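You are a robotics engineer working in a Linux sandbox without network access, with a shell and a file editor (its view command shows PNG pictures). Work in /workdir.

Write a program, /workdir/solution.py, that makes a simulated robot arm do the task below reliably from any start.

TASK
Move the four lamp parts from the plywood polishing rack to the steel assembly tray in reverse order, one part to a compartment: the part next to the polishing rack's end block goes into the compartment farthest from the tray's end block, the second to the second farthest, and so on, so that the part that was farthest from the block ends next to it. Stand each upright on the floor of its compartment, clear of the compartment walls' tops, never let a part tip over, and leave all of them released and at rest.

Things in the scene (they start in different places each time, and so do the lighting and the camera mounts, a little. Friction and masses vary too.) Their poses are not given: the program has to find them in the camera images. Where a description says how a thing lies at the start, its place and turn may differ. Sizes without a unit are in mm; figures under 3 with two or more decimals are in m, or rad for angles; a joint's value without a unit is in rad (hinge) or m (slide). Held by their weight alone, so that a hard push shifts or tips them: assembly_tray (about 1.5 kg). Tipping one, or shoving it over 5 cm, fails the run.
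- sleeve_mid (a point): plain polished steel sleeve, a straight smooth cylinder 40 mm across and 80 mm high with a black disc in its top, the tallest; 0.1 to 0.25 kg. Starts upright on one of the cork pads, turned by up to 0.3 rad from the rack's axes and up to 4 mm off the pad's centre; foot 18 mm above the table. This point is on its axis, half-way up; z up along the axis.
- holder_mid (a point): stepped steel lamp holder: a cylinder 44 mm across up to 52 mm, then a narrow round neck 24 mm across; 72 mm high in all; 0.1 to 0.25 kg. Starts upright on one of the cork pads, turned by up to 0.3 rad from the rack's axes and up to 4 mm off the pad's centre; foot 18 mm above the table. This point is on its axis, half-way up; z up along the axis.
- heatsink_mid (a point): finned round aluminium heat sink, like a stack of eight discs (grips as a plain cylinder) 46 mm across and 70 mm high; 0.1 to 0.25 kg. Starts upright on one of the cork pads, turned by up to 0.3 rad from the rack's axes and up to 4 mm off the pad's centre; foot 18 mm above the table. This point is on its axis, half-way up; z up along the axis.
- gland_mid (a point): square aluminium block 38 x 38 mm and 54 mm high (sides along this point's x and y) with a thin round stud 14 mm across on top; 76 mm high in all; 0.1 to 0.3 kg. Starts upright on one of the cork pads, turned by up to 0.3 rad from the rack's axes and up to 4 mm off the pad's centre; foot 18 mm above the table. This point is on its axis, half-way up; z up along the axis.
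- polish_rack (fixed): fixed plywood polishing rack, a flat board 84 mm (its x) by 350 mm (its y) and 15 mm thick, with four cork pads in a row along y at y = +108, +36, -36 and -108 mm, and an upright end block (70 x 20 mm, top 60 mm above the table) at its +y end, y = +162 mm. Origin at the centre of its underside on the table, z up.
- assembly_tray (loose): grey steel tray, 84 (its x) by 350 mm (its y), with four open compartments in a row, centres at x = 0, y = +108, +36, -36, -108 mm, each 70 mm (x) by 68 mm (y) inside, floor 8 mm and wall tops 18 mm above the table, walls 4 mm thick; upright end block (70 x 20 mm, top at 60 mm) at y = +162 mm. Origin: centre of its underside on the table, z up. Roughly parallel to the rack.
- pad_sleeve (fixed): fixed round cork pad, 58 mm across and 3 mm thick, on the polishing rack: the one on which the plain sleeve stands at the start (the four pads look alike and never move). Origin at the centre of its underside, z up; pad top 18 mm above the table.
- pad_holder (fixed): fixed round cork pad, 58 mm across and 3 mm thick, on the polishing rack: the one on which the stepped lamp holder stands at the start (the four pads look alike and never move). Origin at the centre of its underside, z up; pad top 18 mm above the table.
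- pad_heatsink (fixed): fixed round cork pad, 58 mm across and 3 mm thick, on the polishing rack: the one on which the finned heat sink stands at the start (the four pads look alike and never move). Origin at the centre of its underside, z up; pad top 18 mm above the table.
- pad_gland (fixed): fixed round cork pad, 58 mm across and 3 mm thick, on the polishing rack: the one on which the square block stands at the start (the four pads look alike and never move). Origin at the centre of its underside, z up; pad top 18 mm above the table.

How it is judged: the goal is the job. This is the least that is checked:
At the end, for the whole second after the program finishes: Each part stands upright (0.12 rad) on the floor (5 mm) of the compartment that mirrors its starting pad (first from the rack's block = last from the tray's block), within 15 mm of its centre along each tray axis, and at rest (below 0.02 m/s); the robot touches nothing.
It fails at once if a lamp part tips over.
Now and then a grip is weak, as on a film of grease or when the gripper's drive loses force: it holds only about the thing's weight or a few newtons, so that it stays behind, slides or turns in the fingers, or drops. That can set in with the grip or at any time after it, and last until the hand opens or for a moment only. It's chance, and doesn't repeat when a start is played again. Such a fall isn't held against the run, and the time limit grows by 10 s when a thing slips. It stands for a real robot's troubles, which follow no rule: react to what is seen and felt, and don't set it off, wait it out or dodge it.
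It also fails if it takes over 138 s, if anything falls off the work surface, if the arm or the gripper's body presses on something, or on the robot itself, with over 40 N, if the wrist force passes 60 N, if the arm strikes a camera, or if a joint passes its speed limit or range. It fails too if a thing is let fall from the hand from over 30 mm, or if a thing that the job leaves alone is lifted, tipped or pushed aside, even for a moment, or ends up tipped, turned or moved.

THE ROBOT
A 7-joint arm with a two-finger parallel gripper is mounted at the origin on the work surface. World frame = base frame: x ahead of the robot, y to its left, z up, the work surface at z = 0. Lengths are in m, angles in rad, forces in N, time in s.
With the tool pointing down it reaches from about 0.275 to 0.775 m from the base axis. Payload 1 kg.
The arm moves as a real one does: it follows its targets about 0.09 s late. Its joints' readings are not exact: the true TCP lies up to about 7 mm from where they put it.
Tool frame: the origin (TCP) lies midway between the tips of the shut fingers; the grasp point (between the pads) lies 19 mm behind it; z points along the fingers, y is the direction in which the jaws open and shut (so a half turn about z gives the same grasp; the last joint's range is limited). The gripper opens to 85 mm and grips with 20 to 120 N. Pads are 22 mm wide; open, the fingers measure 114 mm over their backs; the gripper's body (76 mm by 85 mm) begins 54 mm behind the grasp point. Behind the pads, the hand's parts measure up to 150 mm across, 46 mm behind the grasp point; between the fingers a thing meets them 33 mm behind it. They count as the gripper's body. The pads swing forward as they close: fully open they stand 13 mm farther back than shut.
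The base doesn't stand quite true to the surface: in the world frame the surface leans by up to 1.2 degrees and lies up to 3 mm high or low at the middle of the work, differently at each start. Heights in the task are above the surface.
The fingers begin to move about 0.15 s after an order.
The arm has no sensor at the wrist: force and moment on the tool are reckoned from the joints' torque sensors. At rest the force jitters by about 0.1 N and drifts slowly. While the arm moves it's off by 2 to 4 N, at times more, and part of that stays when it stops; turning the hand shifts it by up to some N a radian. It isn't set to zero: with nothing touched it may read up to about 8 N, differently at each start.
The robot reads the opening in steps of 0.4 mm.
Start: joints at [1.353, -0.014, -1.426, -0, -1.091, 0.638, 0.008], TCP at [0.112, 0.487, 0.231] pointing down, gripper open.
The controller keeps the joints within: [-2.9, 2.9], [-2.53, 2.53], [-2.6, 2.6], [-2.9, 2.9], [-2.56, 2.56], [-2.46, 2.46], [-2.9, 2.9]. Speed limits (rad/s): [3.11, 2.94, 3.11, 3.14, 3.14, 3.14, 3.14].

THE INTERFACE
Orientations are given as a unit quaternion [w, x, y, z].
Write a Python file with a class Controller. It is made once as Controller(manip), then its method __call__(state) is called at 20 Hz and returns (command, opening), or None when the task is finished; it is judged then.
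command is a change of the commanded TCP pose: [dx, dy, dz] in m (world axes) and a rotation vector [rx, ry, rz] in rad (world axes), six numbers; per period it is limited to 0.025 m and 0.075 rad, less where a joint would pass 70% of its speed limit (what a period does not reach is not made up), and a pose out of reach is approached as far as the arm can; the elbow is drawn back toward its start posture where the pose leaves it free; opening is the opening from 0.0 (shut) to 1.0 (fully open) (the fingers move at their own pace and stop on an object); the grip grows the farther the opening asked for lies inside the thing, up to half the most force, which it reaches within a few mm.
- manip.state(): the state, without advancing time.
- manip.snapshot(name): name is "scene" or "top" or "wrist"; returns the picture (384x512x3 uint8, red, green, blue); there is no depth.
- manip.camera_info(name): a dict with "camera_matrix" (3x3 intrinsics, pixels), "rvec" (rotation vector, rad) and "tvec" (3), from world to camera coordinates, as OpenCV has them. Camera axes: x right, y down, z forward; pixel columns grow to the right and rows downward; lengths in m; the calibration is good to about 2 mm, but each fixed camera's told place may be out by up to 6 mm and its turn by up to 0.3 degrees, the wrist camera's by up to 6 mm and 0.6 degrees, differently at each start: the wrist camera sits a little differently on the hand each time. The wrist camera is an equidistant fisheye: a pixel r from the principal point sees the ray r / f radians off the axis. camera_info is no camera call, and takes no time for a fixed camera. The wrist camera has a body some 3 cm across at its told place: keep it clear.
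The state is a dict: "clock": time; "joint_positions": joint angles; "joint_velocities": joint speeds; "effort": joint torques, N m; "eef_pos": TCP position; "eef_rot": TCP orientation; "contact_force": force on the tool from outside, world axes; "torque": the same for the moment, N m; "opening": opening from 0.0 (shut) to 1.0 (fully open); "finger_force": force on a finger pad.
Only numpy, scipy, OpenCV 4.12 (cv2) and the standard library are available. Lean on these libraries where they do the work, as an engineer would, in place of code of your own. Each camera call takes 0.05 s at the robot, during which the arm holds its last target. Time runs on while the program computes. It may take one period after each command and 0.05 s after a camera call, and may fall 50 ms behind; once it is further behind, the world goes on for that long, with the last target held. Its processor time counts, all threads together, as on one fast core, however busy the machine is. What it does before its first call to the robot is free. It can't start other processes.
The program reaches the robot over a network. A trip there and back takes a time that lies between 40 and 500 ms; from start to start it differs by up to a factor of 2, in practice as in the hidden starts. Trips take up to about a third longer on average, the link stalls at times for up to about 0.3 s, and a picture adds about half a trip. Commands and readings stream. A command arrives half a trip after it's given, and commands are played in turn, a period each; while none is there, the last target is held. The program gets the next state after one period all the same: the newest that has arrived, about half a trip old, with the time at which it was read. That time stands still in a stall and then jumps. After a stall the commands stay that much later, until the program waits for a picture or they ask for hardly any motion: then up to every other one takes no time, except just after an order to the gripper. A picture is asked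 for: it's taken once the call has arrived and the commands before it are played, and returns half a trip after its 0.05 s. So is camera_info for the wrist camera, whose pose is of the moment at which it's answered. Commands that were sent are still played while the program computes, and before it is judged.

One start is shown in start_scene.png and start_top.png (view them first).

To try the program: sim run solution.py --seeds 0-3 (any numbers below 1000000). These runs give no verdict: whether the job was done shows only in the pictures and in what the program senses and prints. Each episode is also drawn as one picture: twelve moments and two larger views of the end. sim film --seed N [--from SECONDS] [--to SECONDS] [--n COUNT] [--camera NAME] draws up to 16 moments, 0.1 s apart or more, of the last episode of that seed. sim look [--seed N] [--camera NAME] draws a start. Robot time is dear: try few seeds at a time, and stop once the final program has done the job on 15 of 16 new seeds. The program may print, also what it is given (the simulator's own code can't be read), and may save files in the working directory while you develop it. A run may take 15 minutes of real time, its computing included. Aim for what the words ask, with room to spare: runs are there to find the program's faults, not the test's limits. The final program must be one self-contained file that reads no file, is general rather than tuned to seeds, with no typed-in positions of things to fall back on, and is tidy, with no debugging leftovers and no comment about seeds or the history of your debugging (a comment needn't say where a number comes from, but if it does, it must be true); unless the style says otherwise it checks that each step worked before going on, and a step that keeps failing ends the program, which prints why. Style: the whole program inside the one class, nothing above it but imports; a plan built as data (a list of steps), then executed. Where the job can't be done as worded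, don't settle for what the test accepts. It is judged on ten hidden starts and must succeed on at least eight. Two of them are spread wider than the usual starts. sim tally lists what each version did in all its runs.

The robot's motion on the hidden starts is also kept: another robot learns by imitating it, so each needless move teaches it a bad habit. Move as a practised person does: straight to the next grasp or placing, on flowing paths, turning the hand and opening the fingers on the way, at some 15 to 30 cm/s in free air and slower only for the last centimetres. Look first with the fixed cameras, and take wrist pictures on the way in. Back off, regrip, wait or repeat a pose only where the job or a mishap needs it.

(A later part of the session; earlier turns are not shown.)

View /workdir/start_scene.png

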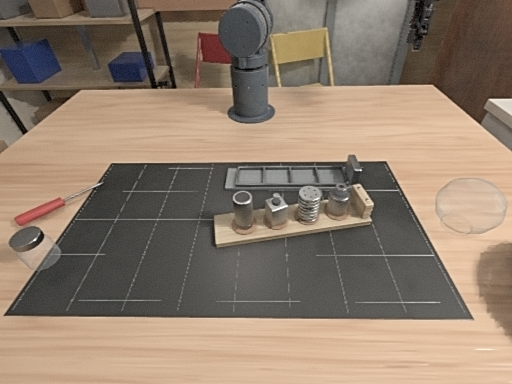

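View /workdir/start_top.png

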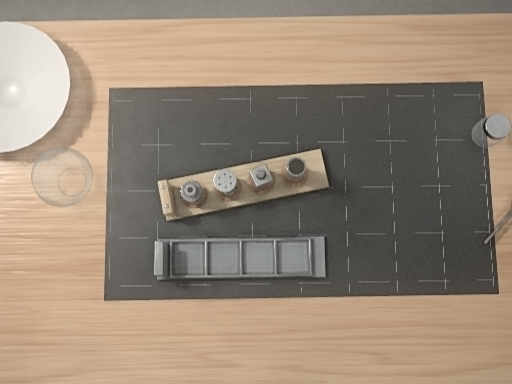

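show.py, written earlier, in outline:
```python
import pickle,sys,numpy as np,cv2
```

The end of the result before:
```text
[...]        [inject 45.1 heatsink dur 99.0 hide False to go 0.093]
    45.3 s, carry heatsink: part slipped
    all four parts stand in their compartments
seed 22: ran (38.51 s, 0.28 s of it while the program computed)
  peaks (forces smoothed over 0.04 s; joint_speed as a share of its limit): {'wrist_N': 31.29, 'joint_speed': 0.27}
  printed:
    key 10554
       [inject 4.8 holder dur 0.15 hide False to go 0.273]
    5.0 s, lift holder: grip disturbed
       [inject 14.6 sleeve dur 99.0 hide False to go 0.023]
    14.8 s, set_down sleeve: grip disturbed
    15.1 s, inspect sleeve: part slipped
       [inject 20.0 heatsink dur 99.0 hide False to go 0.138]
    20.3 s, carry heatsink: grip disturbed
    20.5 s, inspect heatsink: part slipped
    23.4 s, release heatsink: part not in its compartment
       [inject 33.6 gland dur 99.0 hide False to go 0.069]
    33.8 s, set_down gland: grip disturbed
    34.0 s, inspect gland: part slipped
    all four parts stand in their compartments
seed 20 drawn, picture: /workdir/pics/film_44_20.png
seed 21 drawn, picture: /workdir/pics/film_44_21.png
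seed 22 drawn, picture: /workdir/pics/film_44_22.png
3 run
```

```bash
cd /workdir; python3 show.py 20 l 33.6 34.5; python3 - <<'E'
from show import *
D=load(20);P=D['pics'];cv2.imwrite('m1.png',np.hstack([P[i][1][...,::-1] for i in (-7,-6,-5)]))
E
```

View /workdir/m1.png

```text
33.64 set_down  [488.9 -80.5  64.8] [ 5.9 -9.1  1.7] [ 1.5 -3.3 -0.7] 28.0 38.4 ff 60.2 cpu 0.000
33.69 set_down  [485.8 -74.4  64.8] [  8.2 -14.5   1.1] [ 1.9 -3.8 -0.8] 28.0 38.4 ff 60.2 cpu 0.000
33.74 set_down  [481.9 -66.7  64.7] [ 10.6 -20.2   0.5] [ 1.9 -4.6 -0.7] 28.0 38.4 ff 60.2 cpu 0.000
33.79 set_down  [477.5 -58.1  64.6] [ 12.7 -25.1   0. ] [ 2.4 -5.2 -0.5] 28.0 38.4 ff 60.2 cpu 0.000
33.84 set_down  [473.1 -49.3  64.5] [ 14.2 -28.4  -0.1] [ 2.5 -5.3 -1.1] 28.0 38.4 ff 60.2 cpu 0.000
33.89 set_down  [468.6 -40.4  64.4] [ 15.  -30.1  -0.1] [ 2.  -5.8 -0.8] 28.0 38.4 ff 60.2 cpu 0.000
33.94 set_down  [464.1 -31.6  64.3] [ 15.2 -30.5   0.1] [ 1.5 -5.4 -0.6] 28.0 38.4 ff 60.2 cpu 0.000
33.99 set_down  [459.7 -22.7  64.2] [ 15.1 -30.3   0.3] [ 1.3 -5.1 -2.1] 28.0 38.4 ff 60.2 cpu 0.000
34.04 inspect   [459.7 -22.7  64.2] [ 10.4 -21.1   0.4] [ 1.7 -3.5 -1.6] 28.0 39.1 ff 27.1 cpu 0.000
34.09 inspect   [459.7 -22.7  64.2] [  6.  -12.1   0.5] [ 1.2 -3.7 -1.1] 28.0 39.8 ff 0.2 cpu 0.000
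34.14 inspect   [459.7 -22.7  64.2] [ 1.7 -3.6  0.6] [ 0.8 -3.  -1.2] 28.0 39.8 ff 0.0 cpu 0.000
34.19 search    [459.7 -22.7  64.2] [-1.   1.4  0.7] [ 0.  -1.5 -0.5] 85.0 39.8 ff 0.0 cpu 0.005
34.36 search    [459.7 -22.7  64.2] [-1.1  2.2  0.9] [ 0.6 -2.9 -0.5] 85.0 28.1 ff 0.0 cpu 0.000
34.41 search    [459.7 -22.7  64.2] [-1.2  1.8  0.9] [ 0.6 -2.6 -0.5] 85.0 28.1 ff 0.0 cpu 0.000
34.46 search    [459.7 -22.7  64.2] [-1.2  1.4  0.9] [ 0.4 -2.3 -0.8] 85.0 28.1 ff 0.0 cpu 0.000
```

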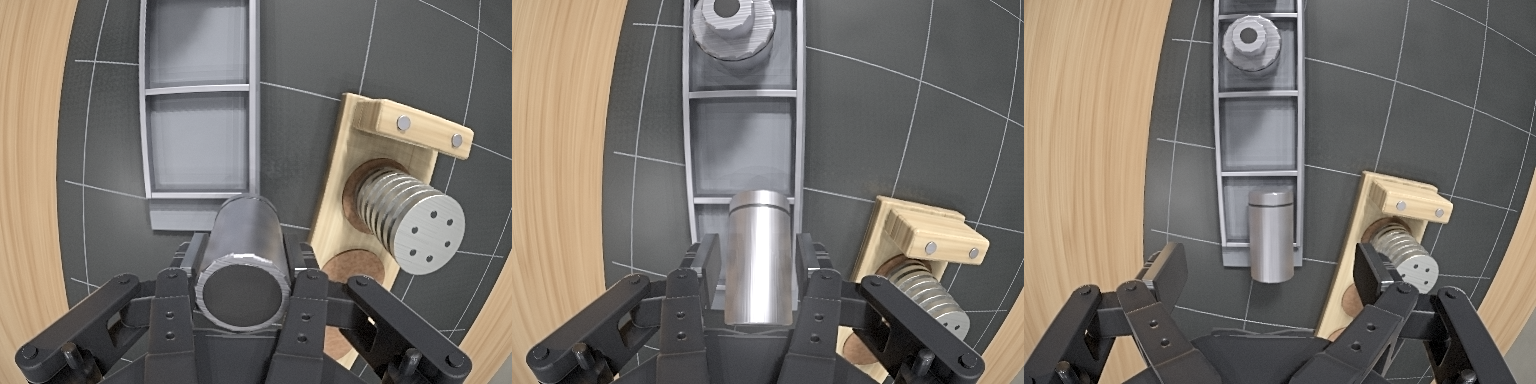

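```bash
cd /workdir; sim run solution.py --seeds 100-103; sim run solution.py --seeds 104-107
```

```text
seed 100: ran (35.73 s, 0.26 s of it while the program computed)
  peaks (forces smoothed over 0.04 s; joint_speed as a share of its limit): {'wrist_N': 28.18, 'joint_speed': 0.29}
  printed:
    all four parts stand in their compartments
seed 101: ran (31.56 s, 0.23 s of it while the program computed)
  peaks (forces smoothed over 0.04 s; joint_speed as a share of its limit): {'wrist_N': 31.92, 'joint_speed': 0.27}
  printed:
    all four parts stand in their compartments
seed 102: ran (33.68 s, 0.23 s of it while the program computed)
  peaks (forces smoothed over 0.04 s; joint_speed as a share of its limit): {'wrist_N': 24.39, 'joint_speed': 0.31}
  printed:
    27.1 s, carry sleeve: grip disturbed
    all four parts stand in their compartments
seed 103: ran (35.83 s, 0.26 s of it while the program computed)
  peaks (forces smoothed over 0.04 s; joint_speed as a share of its limit): {'wrist_N': 29.97, 'joint_speed': 0.28}
  printed:
    all four parts stand in their compartments
seed 100 drawn, picture: /workdir/pics/film_48_100.png
seed 101 drawn, picture: /workdir/pics/film_48_101.png
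seed 102 drawn, picture: /workdir/pics/film_48_102.png
seed 103 drawn, picture: /workdir/pics/film_48_103.png
4 run
seed 104: ran (35.88 s, 0.23 s of it while the program computed)
  peaks (forces smoothed over 0.04 s; joint_speed as a share of its limit): {'wrist_N': 30.57, 'joint_speed': 0.32}
  printed:
    all four parts stand in their compartments
seed 105: ran (31.73 s, 0.23 s of it while the program computed)
  peaks (forces smoothed over 0.04 s; joint_speed as a share of its limit): {'wrist_N': 30.51, 'joint_speed': 0.27}
  printed:
    12.8 s, carry holder: grip disturbed
    all four parts stand in their compartments
seed 106: ran (39.78 s, 0.26 s of it while the program computed)
  peaks (forces smoothed over 0.04 s; joint_speed as a share of its limit): {'wrist_N': 28.76, 'joint_speed': 0.3}
  printed:
    14.2 s, lift heatsink: grip disturbed
    14.6 s, inspect heatsink: part slipped
    16.5 s, release heatsink: part not in its compartment
    all four parts stand in their compartments
seed 107: ran (31.52 s, 0.26 s of it while the program computed)
  peaks (forces smoothed over 0.04 s; joint_speed as a share of its limit): {'wrist_N': 28.09, 'joint_speed': 0.27}
  printed:
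    all four parts stand in their compartments
seed 104 drawn, picture: /workdir/pics/film_52_104.png
seed 105 drawn, picture: /workdir/pics/film_52_105.png
seed 106 drawn, picture: /workdir/pics/film_52_106.png
seed 107 drawn, picture: /workdir/pics/film_52_107.png
4 run
```

```bash
cd /workdir; sim run solution.py --seeds 108-111; sim run solution.py --seeds 112-115; cat > ends.py <<'E'
import cv2,glob,sys,numpy as np
def tile(s):
    im=cv2.imread(sorted(glob.glob(f'pics/film_*_{s}.png'))[-1])
    a=cv2.resize(im[60:200,30:280],None,fx=1.7,fy=1.7,interpolation=cv2.INTER_CUBIC);b=cv2.resize(im[510:650,930:1180],None,fx=1.7,fy=1.7,interpolation=cv2.INTER_CUBIC)
    w=cv2.resize(im[675:1080,120:480],(423,476));t=np.hstack([np.vstack([a,b]),w]);cv2.putText(t,str(s),(5,25),0,.9,(0,255,255),2);return t
for f,s0 in(('m1',100),('m2',108)):
    cv2.imwrite(f+'.png',np.vstack([np.hstack([tile(s0+2*i),tile(s0+2*i+1)]) for i in range(4)]))
E
python3 ends.py
```

View /workdir/m1.png

View /workdir/m2.png

```text
seed 108: ran (35.78 s, 0.24 s of it while the program computed)
  peaks (forces smoothed over 0.04 s; joint_speed as a share of its limit): {'wrist_N': 28.71, 'joint_speed': 0.29}
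  printed:
    4.5 s, lift sleeve: grip disturbed
    4.9 s, inspect sleeve: part slipped
    6.4 s, release sleeve: part not in its compartment
    all four parts stand in their compartments
seed 109: ran (41.81 s, 0.23 s of it while the program computed)
  peaks (forces smoothed over 0.04 s; joint_speed as a share of its limit): {'wrist_N': 32.48, 'joint_speed': 0.24}
  printed:
    16.2 s, carry sleeve: grip disturbed
    16.5 s, inspect sleeve: part slipped
    19.6 s, release sleeve: part not in its compartment
    33.9 s, lift heatsink: grip disturbed
    34.3 s, inspect heatsink: part slipped
    35.6 s, release heatsink: part not in its compartment
    all four parts stand in their compartments
seed 110: ran (33.44 s, 0.24 s of it while the program computed)
  peaks (forces smoothed over 0.04 s; joint_speed as a share of its limit): {'wrist_N': 28.69, 'joint_speed': 0.27}
  printed:
    all four parts stand in their compartments
seed 111: ran (33.29 s, 0.25 s of it while the program computed)
  peaks (forces smoothed over 0.04 s; joint_speed as a share of its limit): {'wrist_N': 27.48, 'joint_speed': 0.32}
  printed:
    all four parts stand in their compartments
seed 108 drawn, picture: /workdir/pics/film_56_108.png
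seed 109 drawn, picture: /workdir/pics/film_56_109.png
seed 110 drawn, picture: /workdir/pics/film_56_110.png
seed 111 drawn, picture: /workdir/pics/film_56_111.png
4 run
seed 112: ran (33.27 s, 0.23 s of it while the program computed)
  peaks (forces smoothed over 0.04 s; joint_speed as a share of its limit): {'wrist_N': 26.51, 'joint_speed': 0.27}
  printed:
    all four parts stand in their compartments
seed 113: ran (36.83 s, 0.23 s of it while the program computed)
  peaks (forces smoothed over 0.04 s; joint_speed as a share of its limit): {'wrist_N': 28.92, 'joint_speed': 0.29}
  printed:
    31.3 s, carry sleeve: grip disturbed
    all four parts stand in their compartments
seed 114: ran (34.11 s, 0.23 s of it while the program computed)
  peaks (forces smoothed over 0.04 s; joint_speed as a share of its limit): {'wrist_N': 25.39, 'joint_speed': 0.27}
  printed:
    all four parts stand in their compartments
seed 115: ran (38.4 s, 0.23 s of it while the program computed)
  peaks (forces smoothed over 0.04 s; joint_speed as a share of its limit): {'wrist_N': 28.6, 'joint_speed': 0.27}
  printed:
    15.7 s, lift sleeve: part slipped
    17.4 s, release sleeve: part not in its compartment
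    all four parts stand in their compartments
seed 112 drawn, picture: /workdir/pics/film_60_112.png
seed 113 drawn, picture: /workdir/pics/film_60_113.png
seed 114 drawn, picture: /workdir/pics/film_60_114.png
seed 115 drawn, picture: /workdir/pics/film_60_115.png
4 run
```

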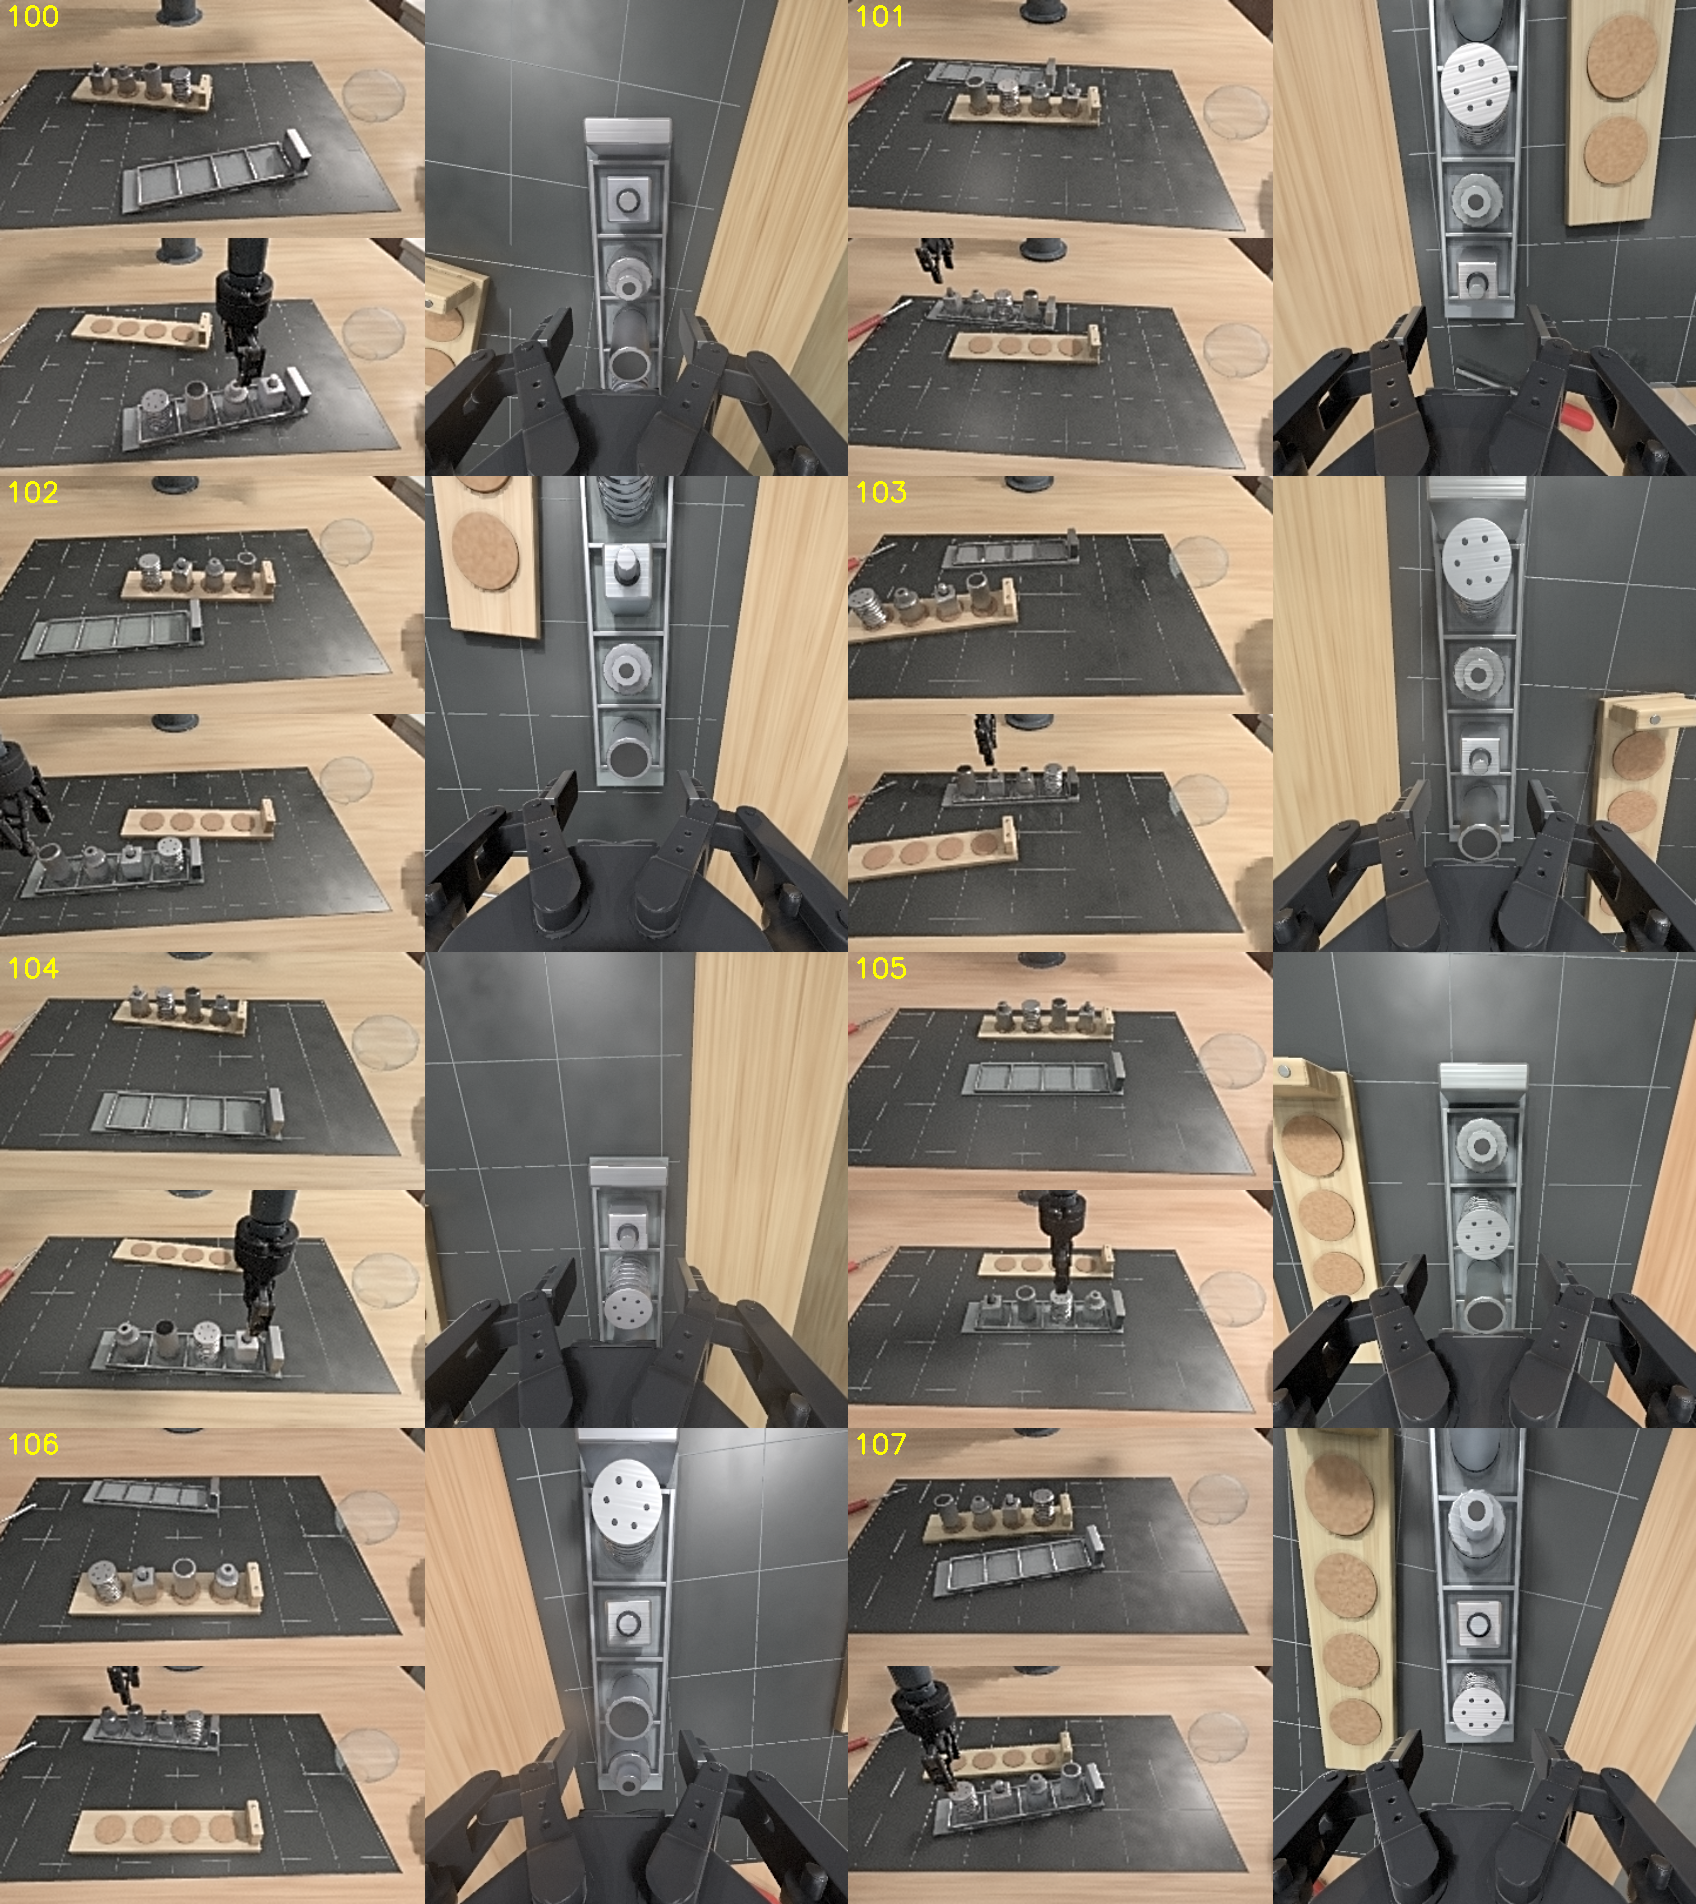

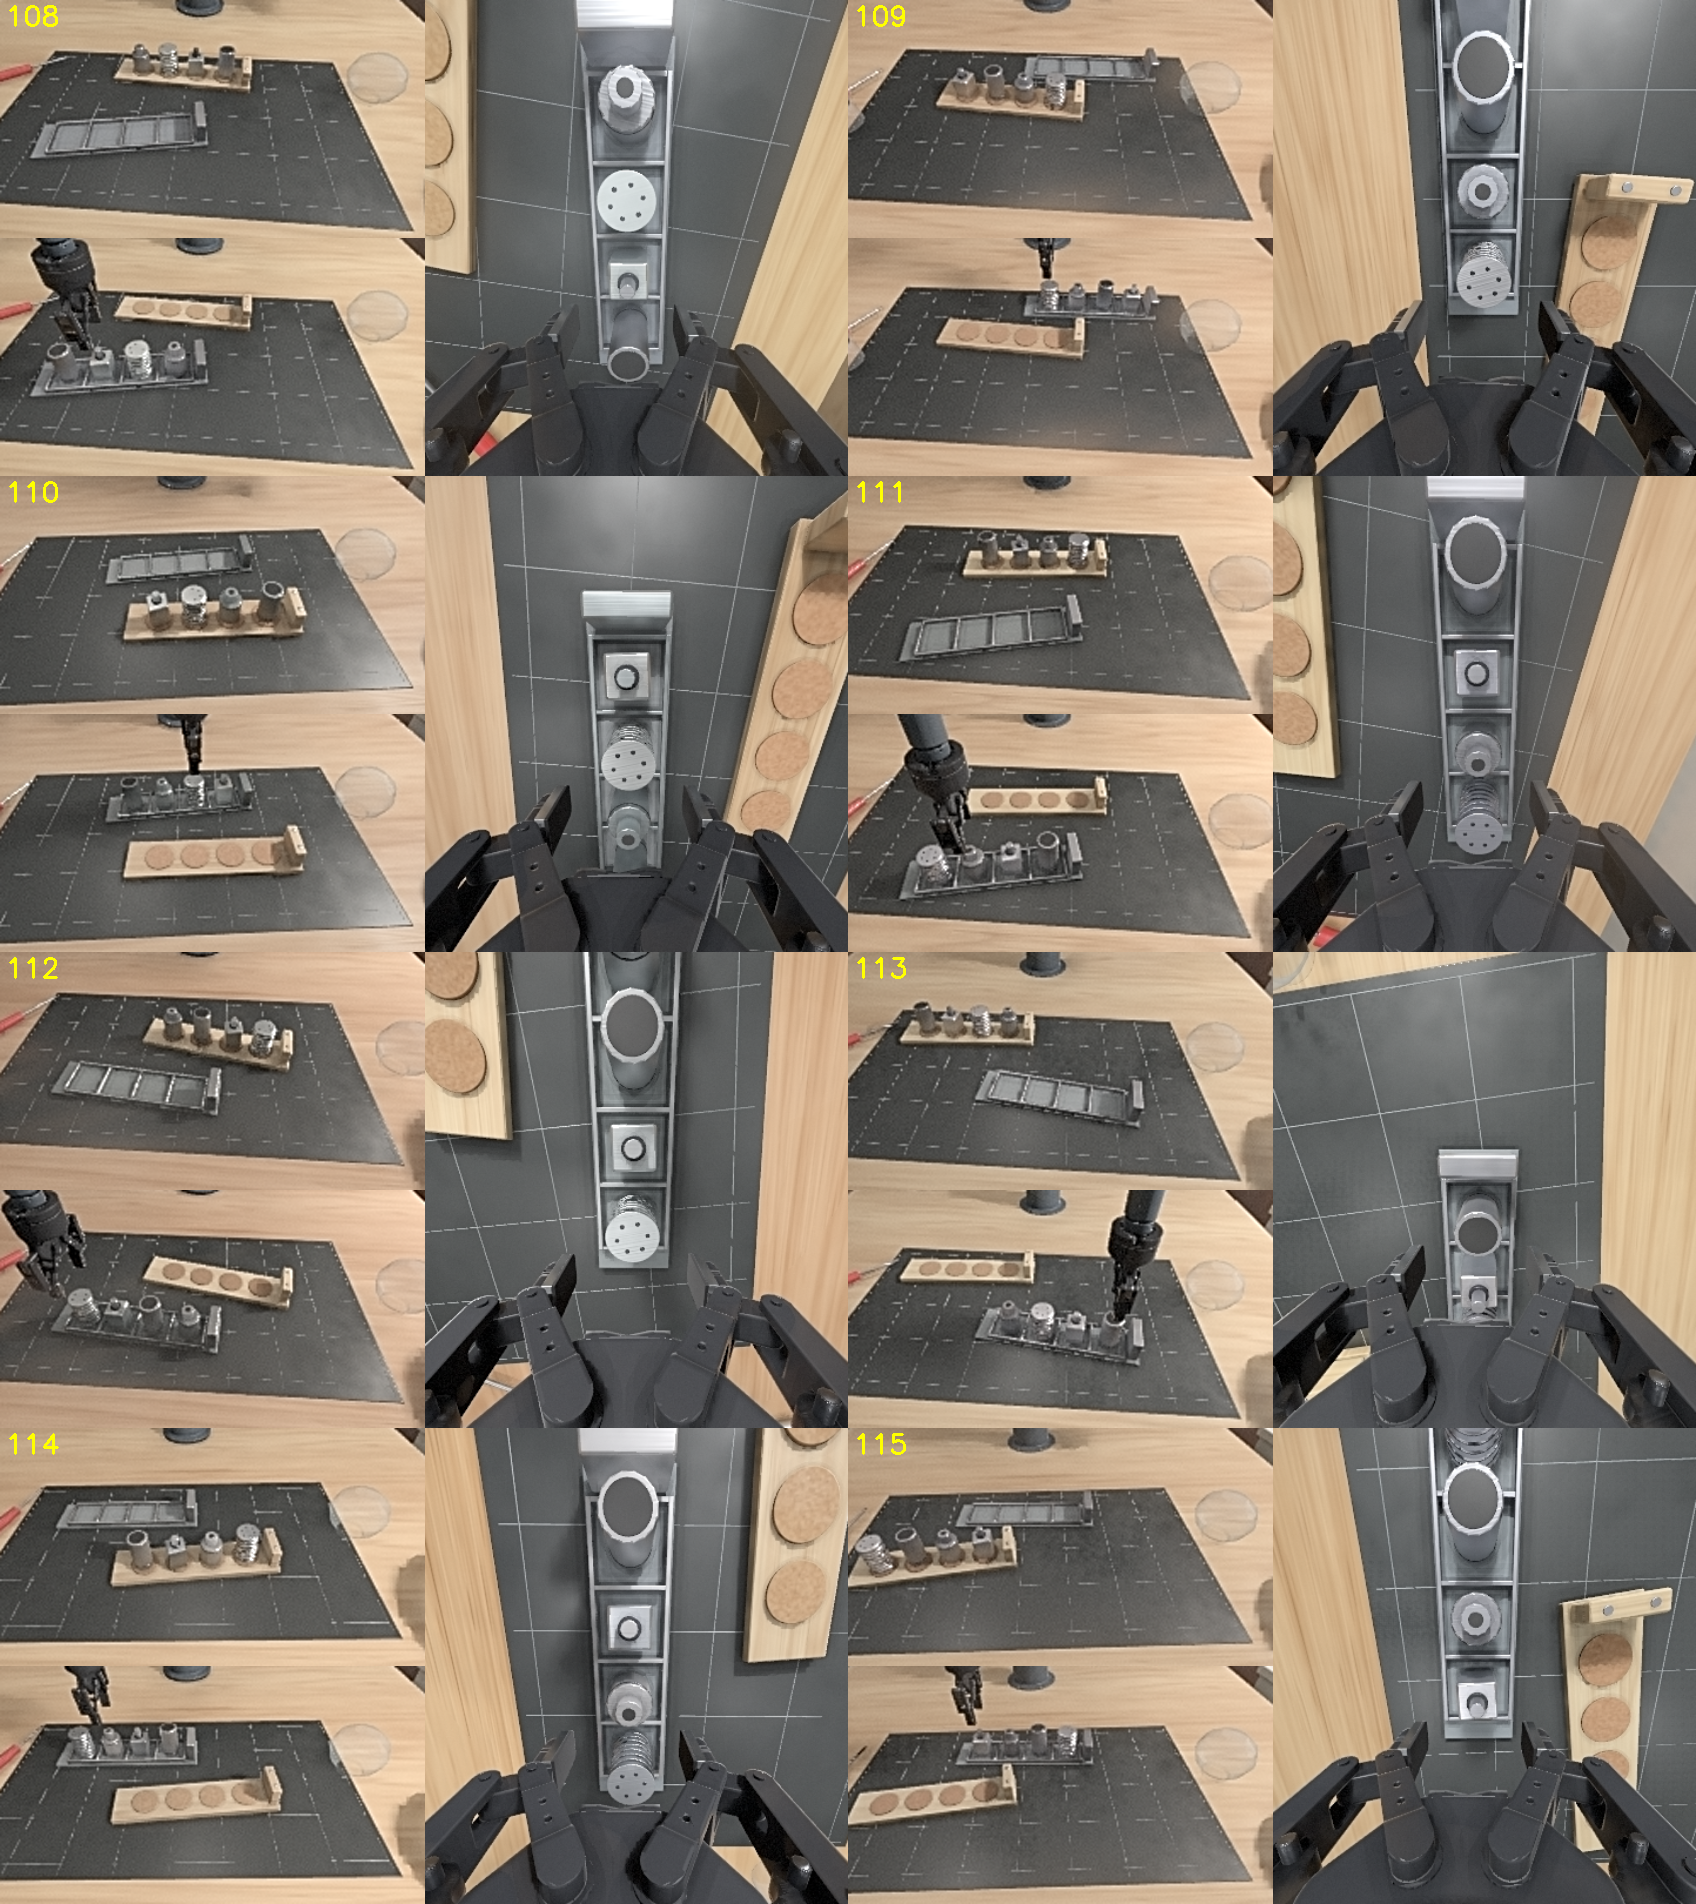

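```bash
cd /workdir; sim tally; grep -n -i "seed\|trace\|open(\|pickle\|debug" solution.py; wc -l solution.py; head -11 solution.py
```

```text
versions 1-1: 2 runs
version 2, probe0.py: 12 runs, on seeds 0-11; peak wrist force 0 N, highest fall 0 mm, largest shift of a thing to be left alone 0 mm
version 3, probe1.py: 2 runs, on seeds 0,3; peak wrist force 1 N, highest fall 0 mm, largest shift of a thing to be left alone 0 mm
version 4, dev.py: 1 runs, on seeds 3; peak wrist force 24 N, highest fall 0 mm, largest shift of a thing to be left alone 0 mm
version 5, dev.py: 8 runs, on seeds 0-2,4-8; peak wrist force 61 N, highest fall 0 mm, largest shift of a thing to be left alone 0 mm
version 6, dev.py: 3 runs, on seeds 8-10; peak wrist force 39 N, highest fall 0 mm, largest shift of a thing to be left alone 0 mm
version 7, devi.py: 2 runs, on seeds 11-12; peak wrist force 23 N, highest fall 25 mm, largest shift of a thing to be left alone 0 mm
version 8, devi.py: 3 runs, on seeds 13-15; peak wrist force 53 N, highest fall 25 mm, largest shift of a thing to be left alone 0 mm
version 9, devi.py: 1 runs, on seeds 13; peak wrist force 31 N, highest fall 0 mm, largest shift of a thing to be left alone 0 mm
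version 10, devi.py: 3 runs, on seeds 15-17; peak wrist force 28 N, highest fall 20 mm, largest shift of a thing to be left alone 0 mm
version 11, dev.py: 4 runs, on seeds 18-21; peak wrist force 32 N, highest fall 0 mm, largest shift of a thing to be left alone 0 mm
version 12, devi.py: 3 runs, on seeds 20-22; peak wrist force 33 N, highest fall 8 mm, largest shift of a thing to be left alone 0 mm
version 13, solution.py as it stands: 16 runs, on seeds 100-115; peak wrist force 32 N, highest fall 0 mm, largest shift of a thing to be left alone 0 mm
758 solution.py
import collections
import itertools
from types import SimpleNamespace

import cv2
import numpy as np
from scipy.optimize import linear_sum_assignment
from scipy.spatial.transform import Rotation


class Controller:
```

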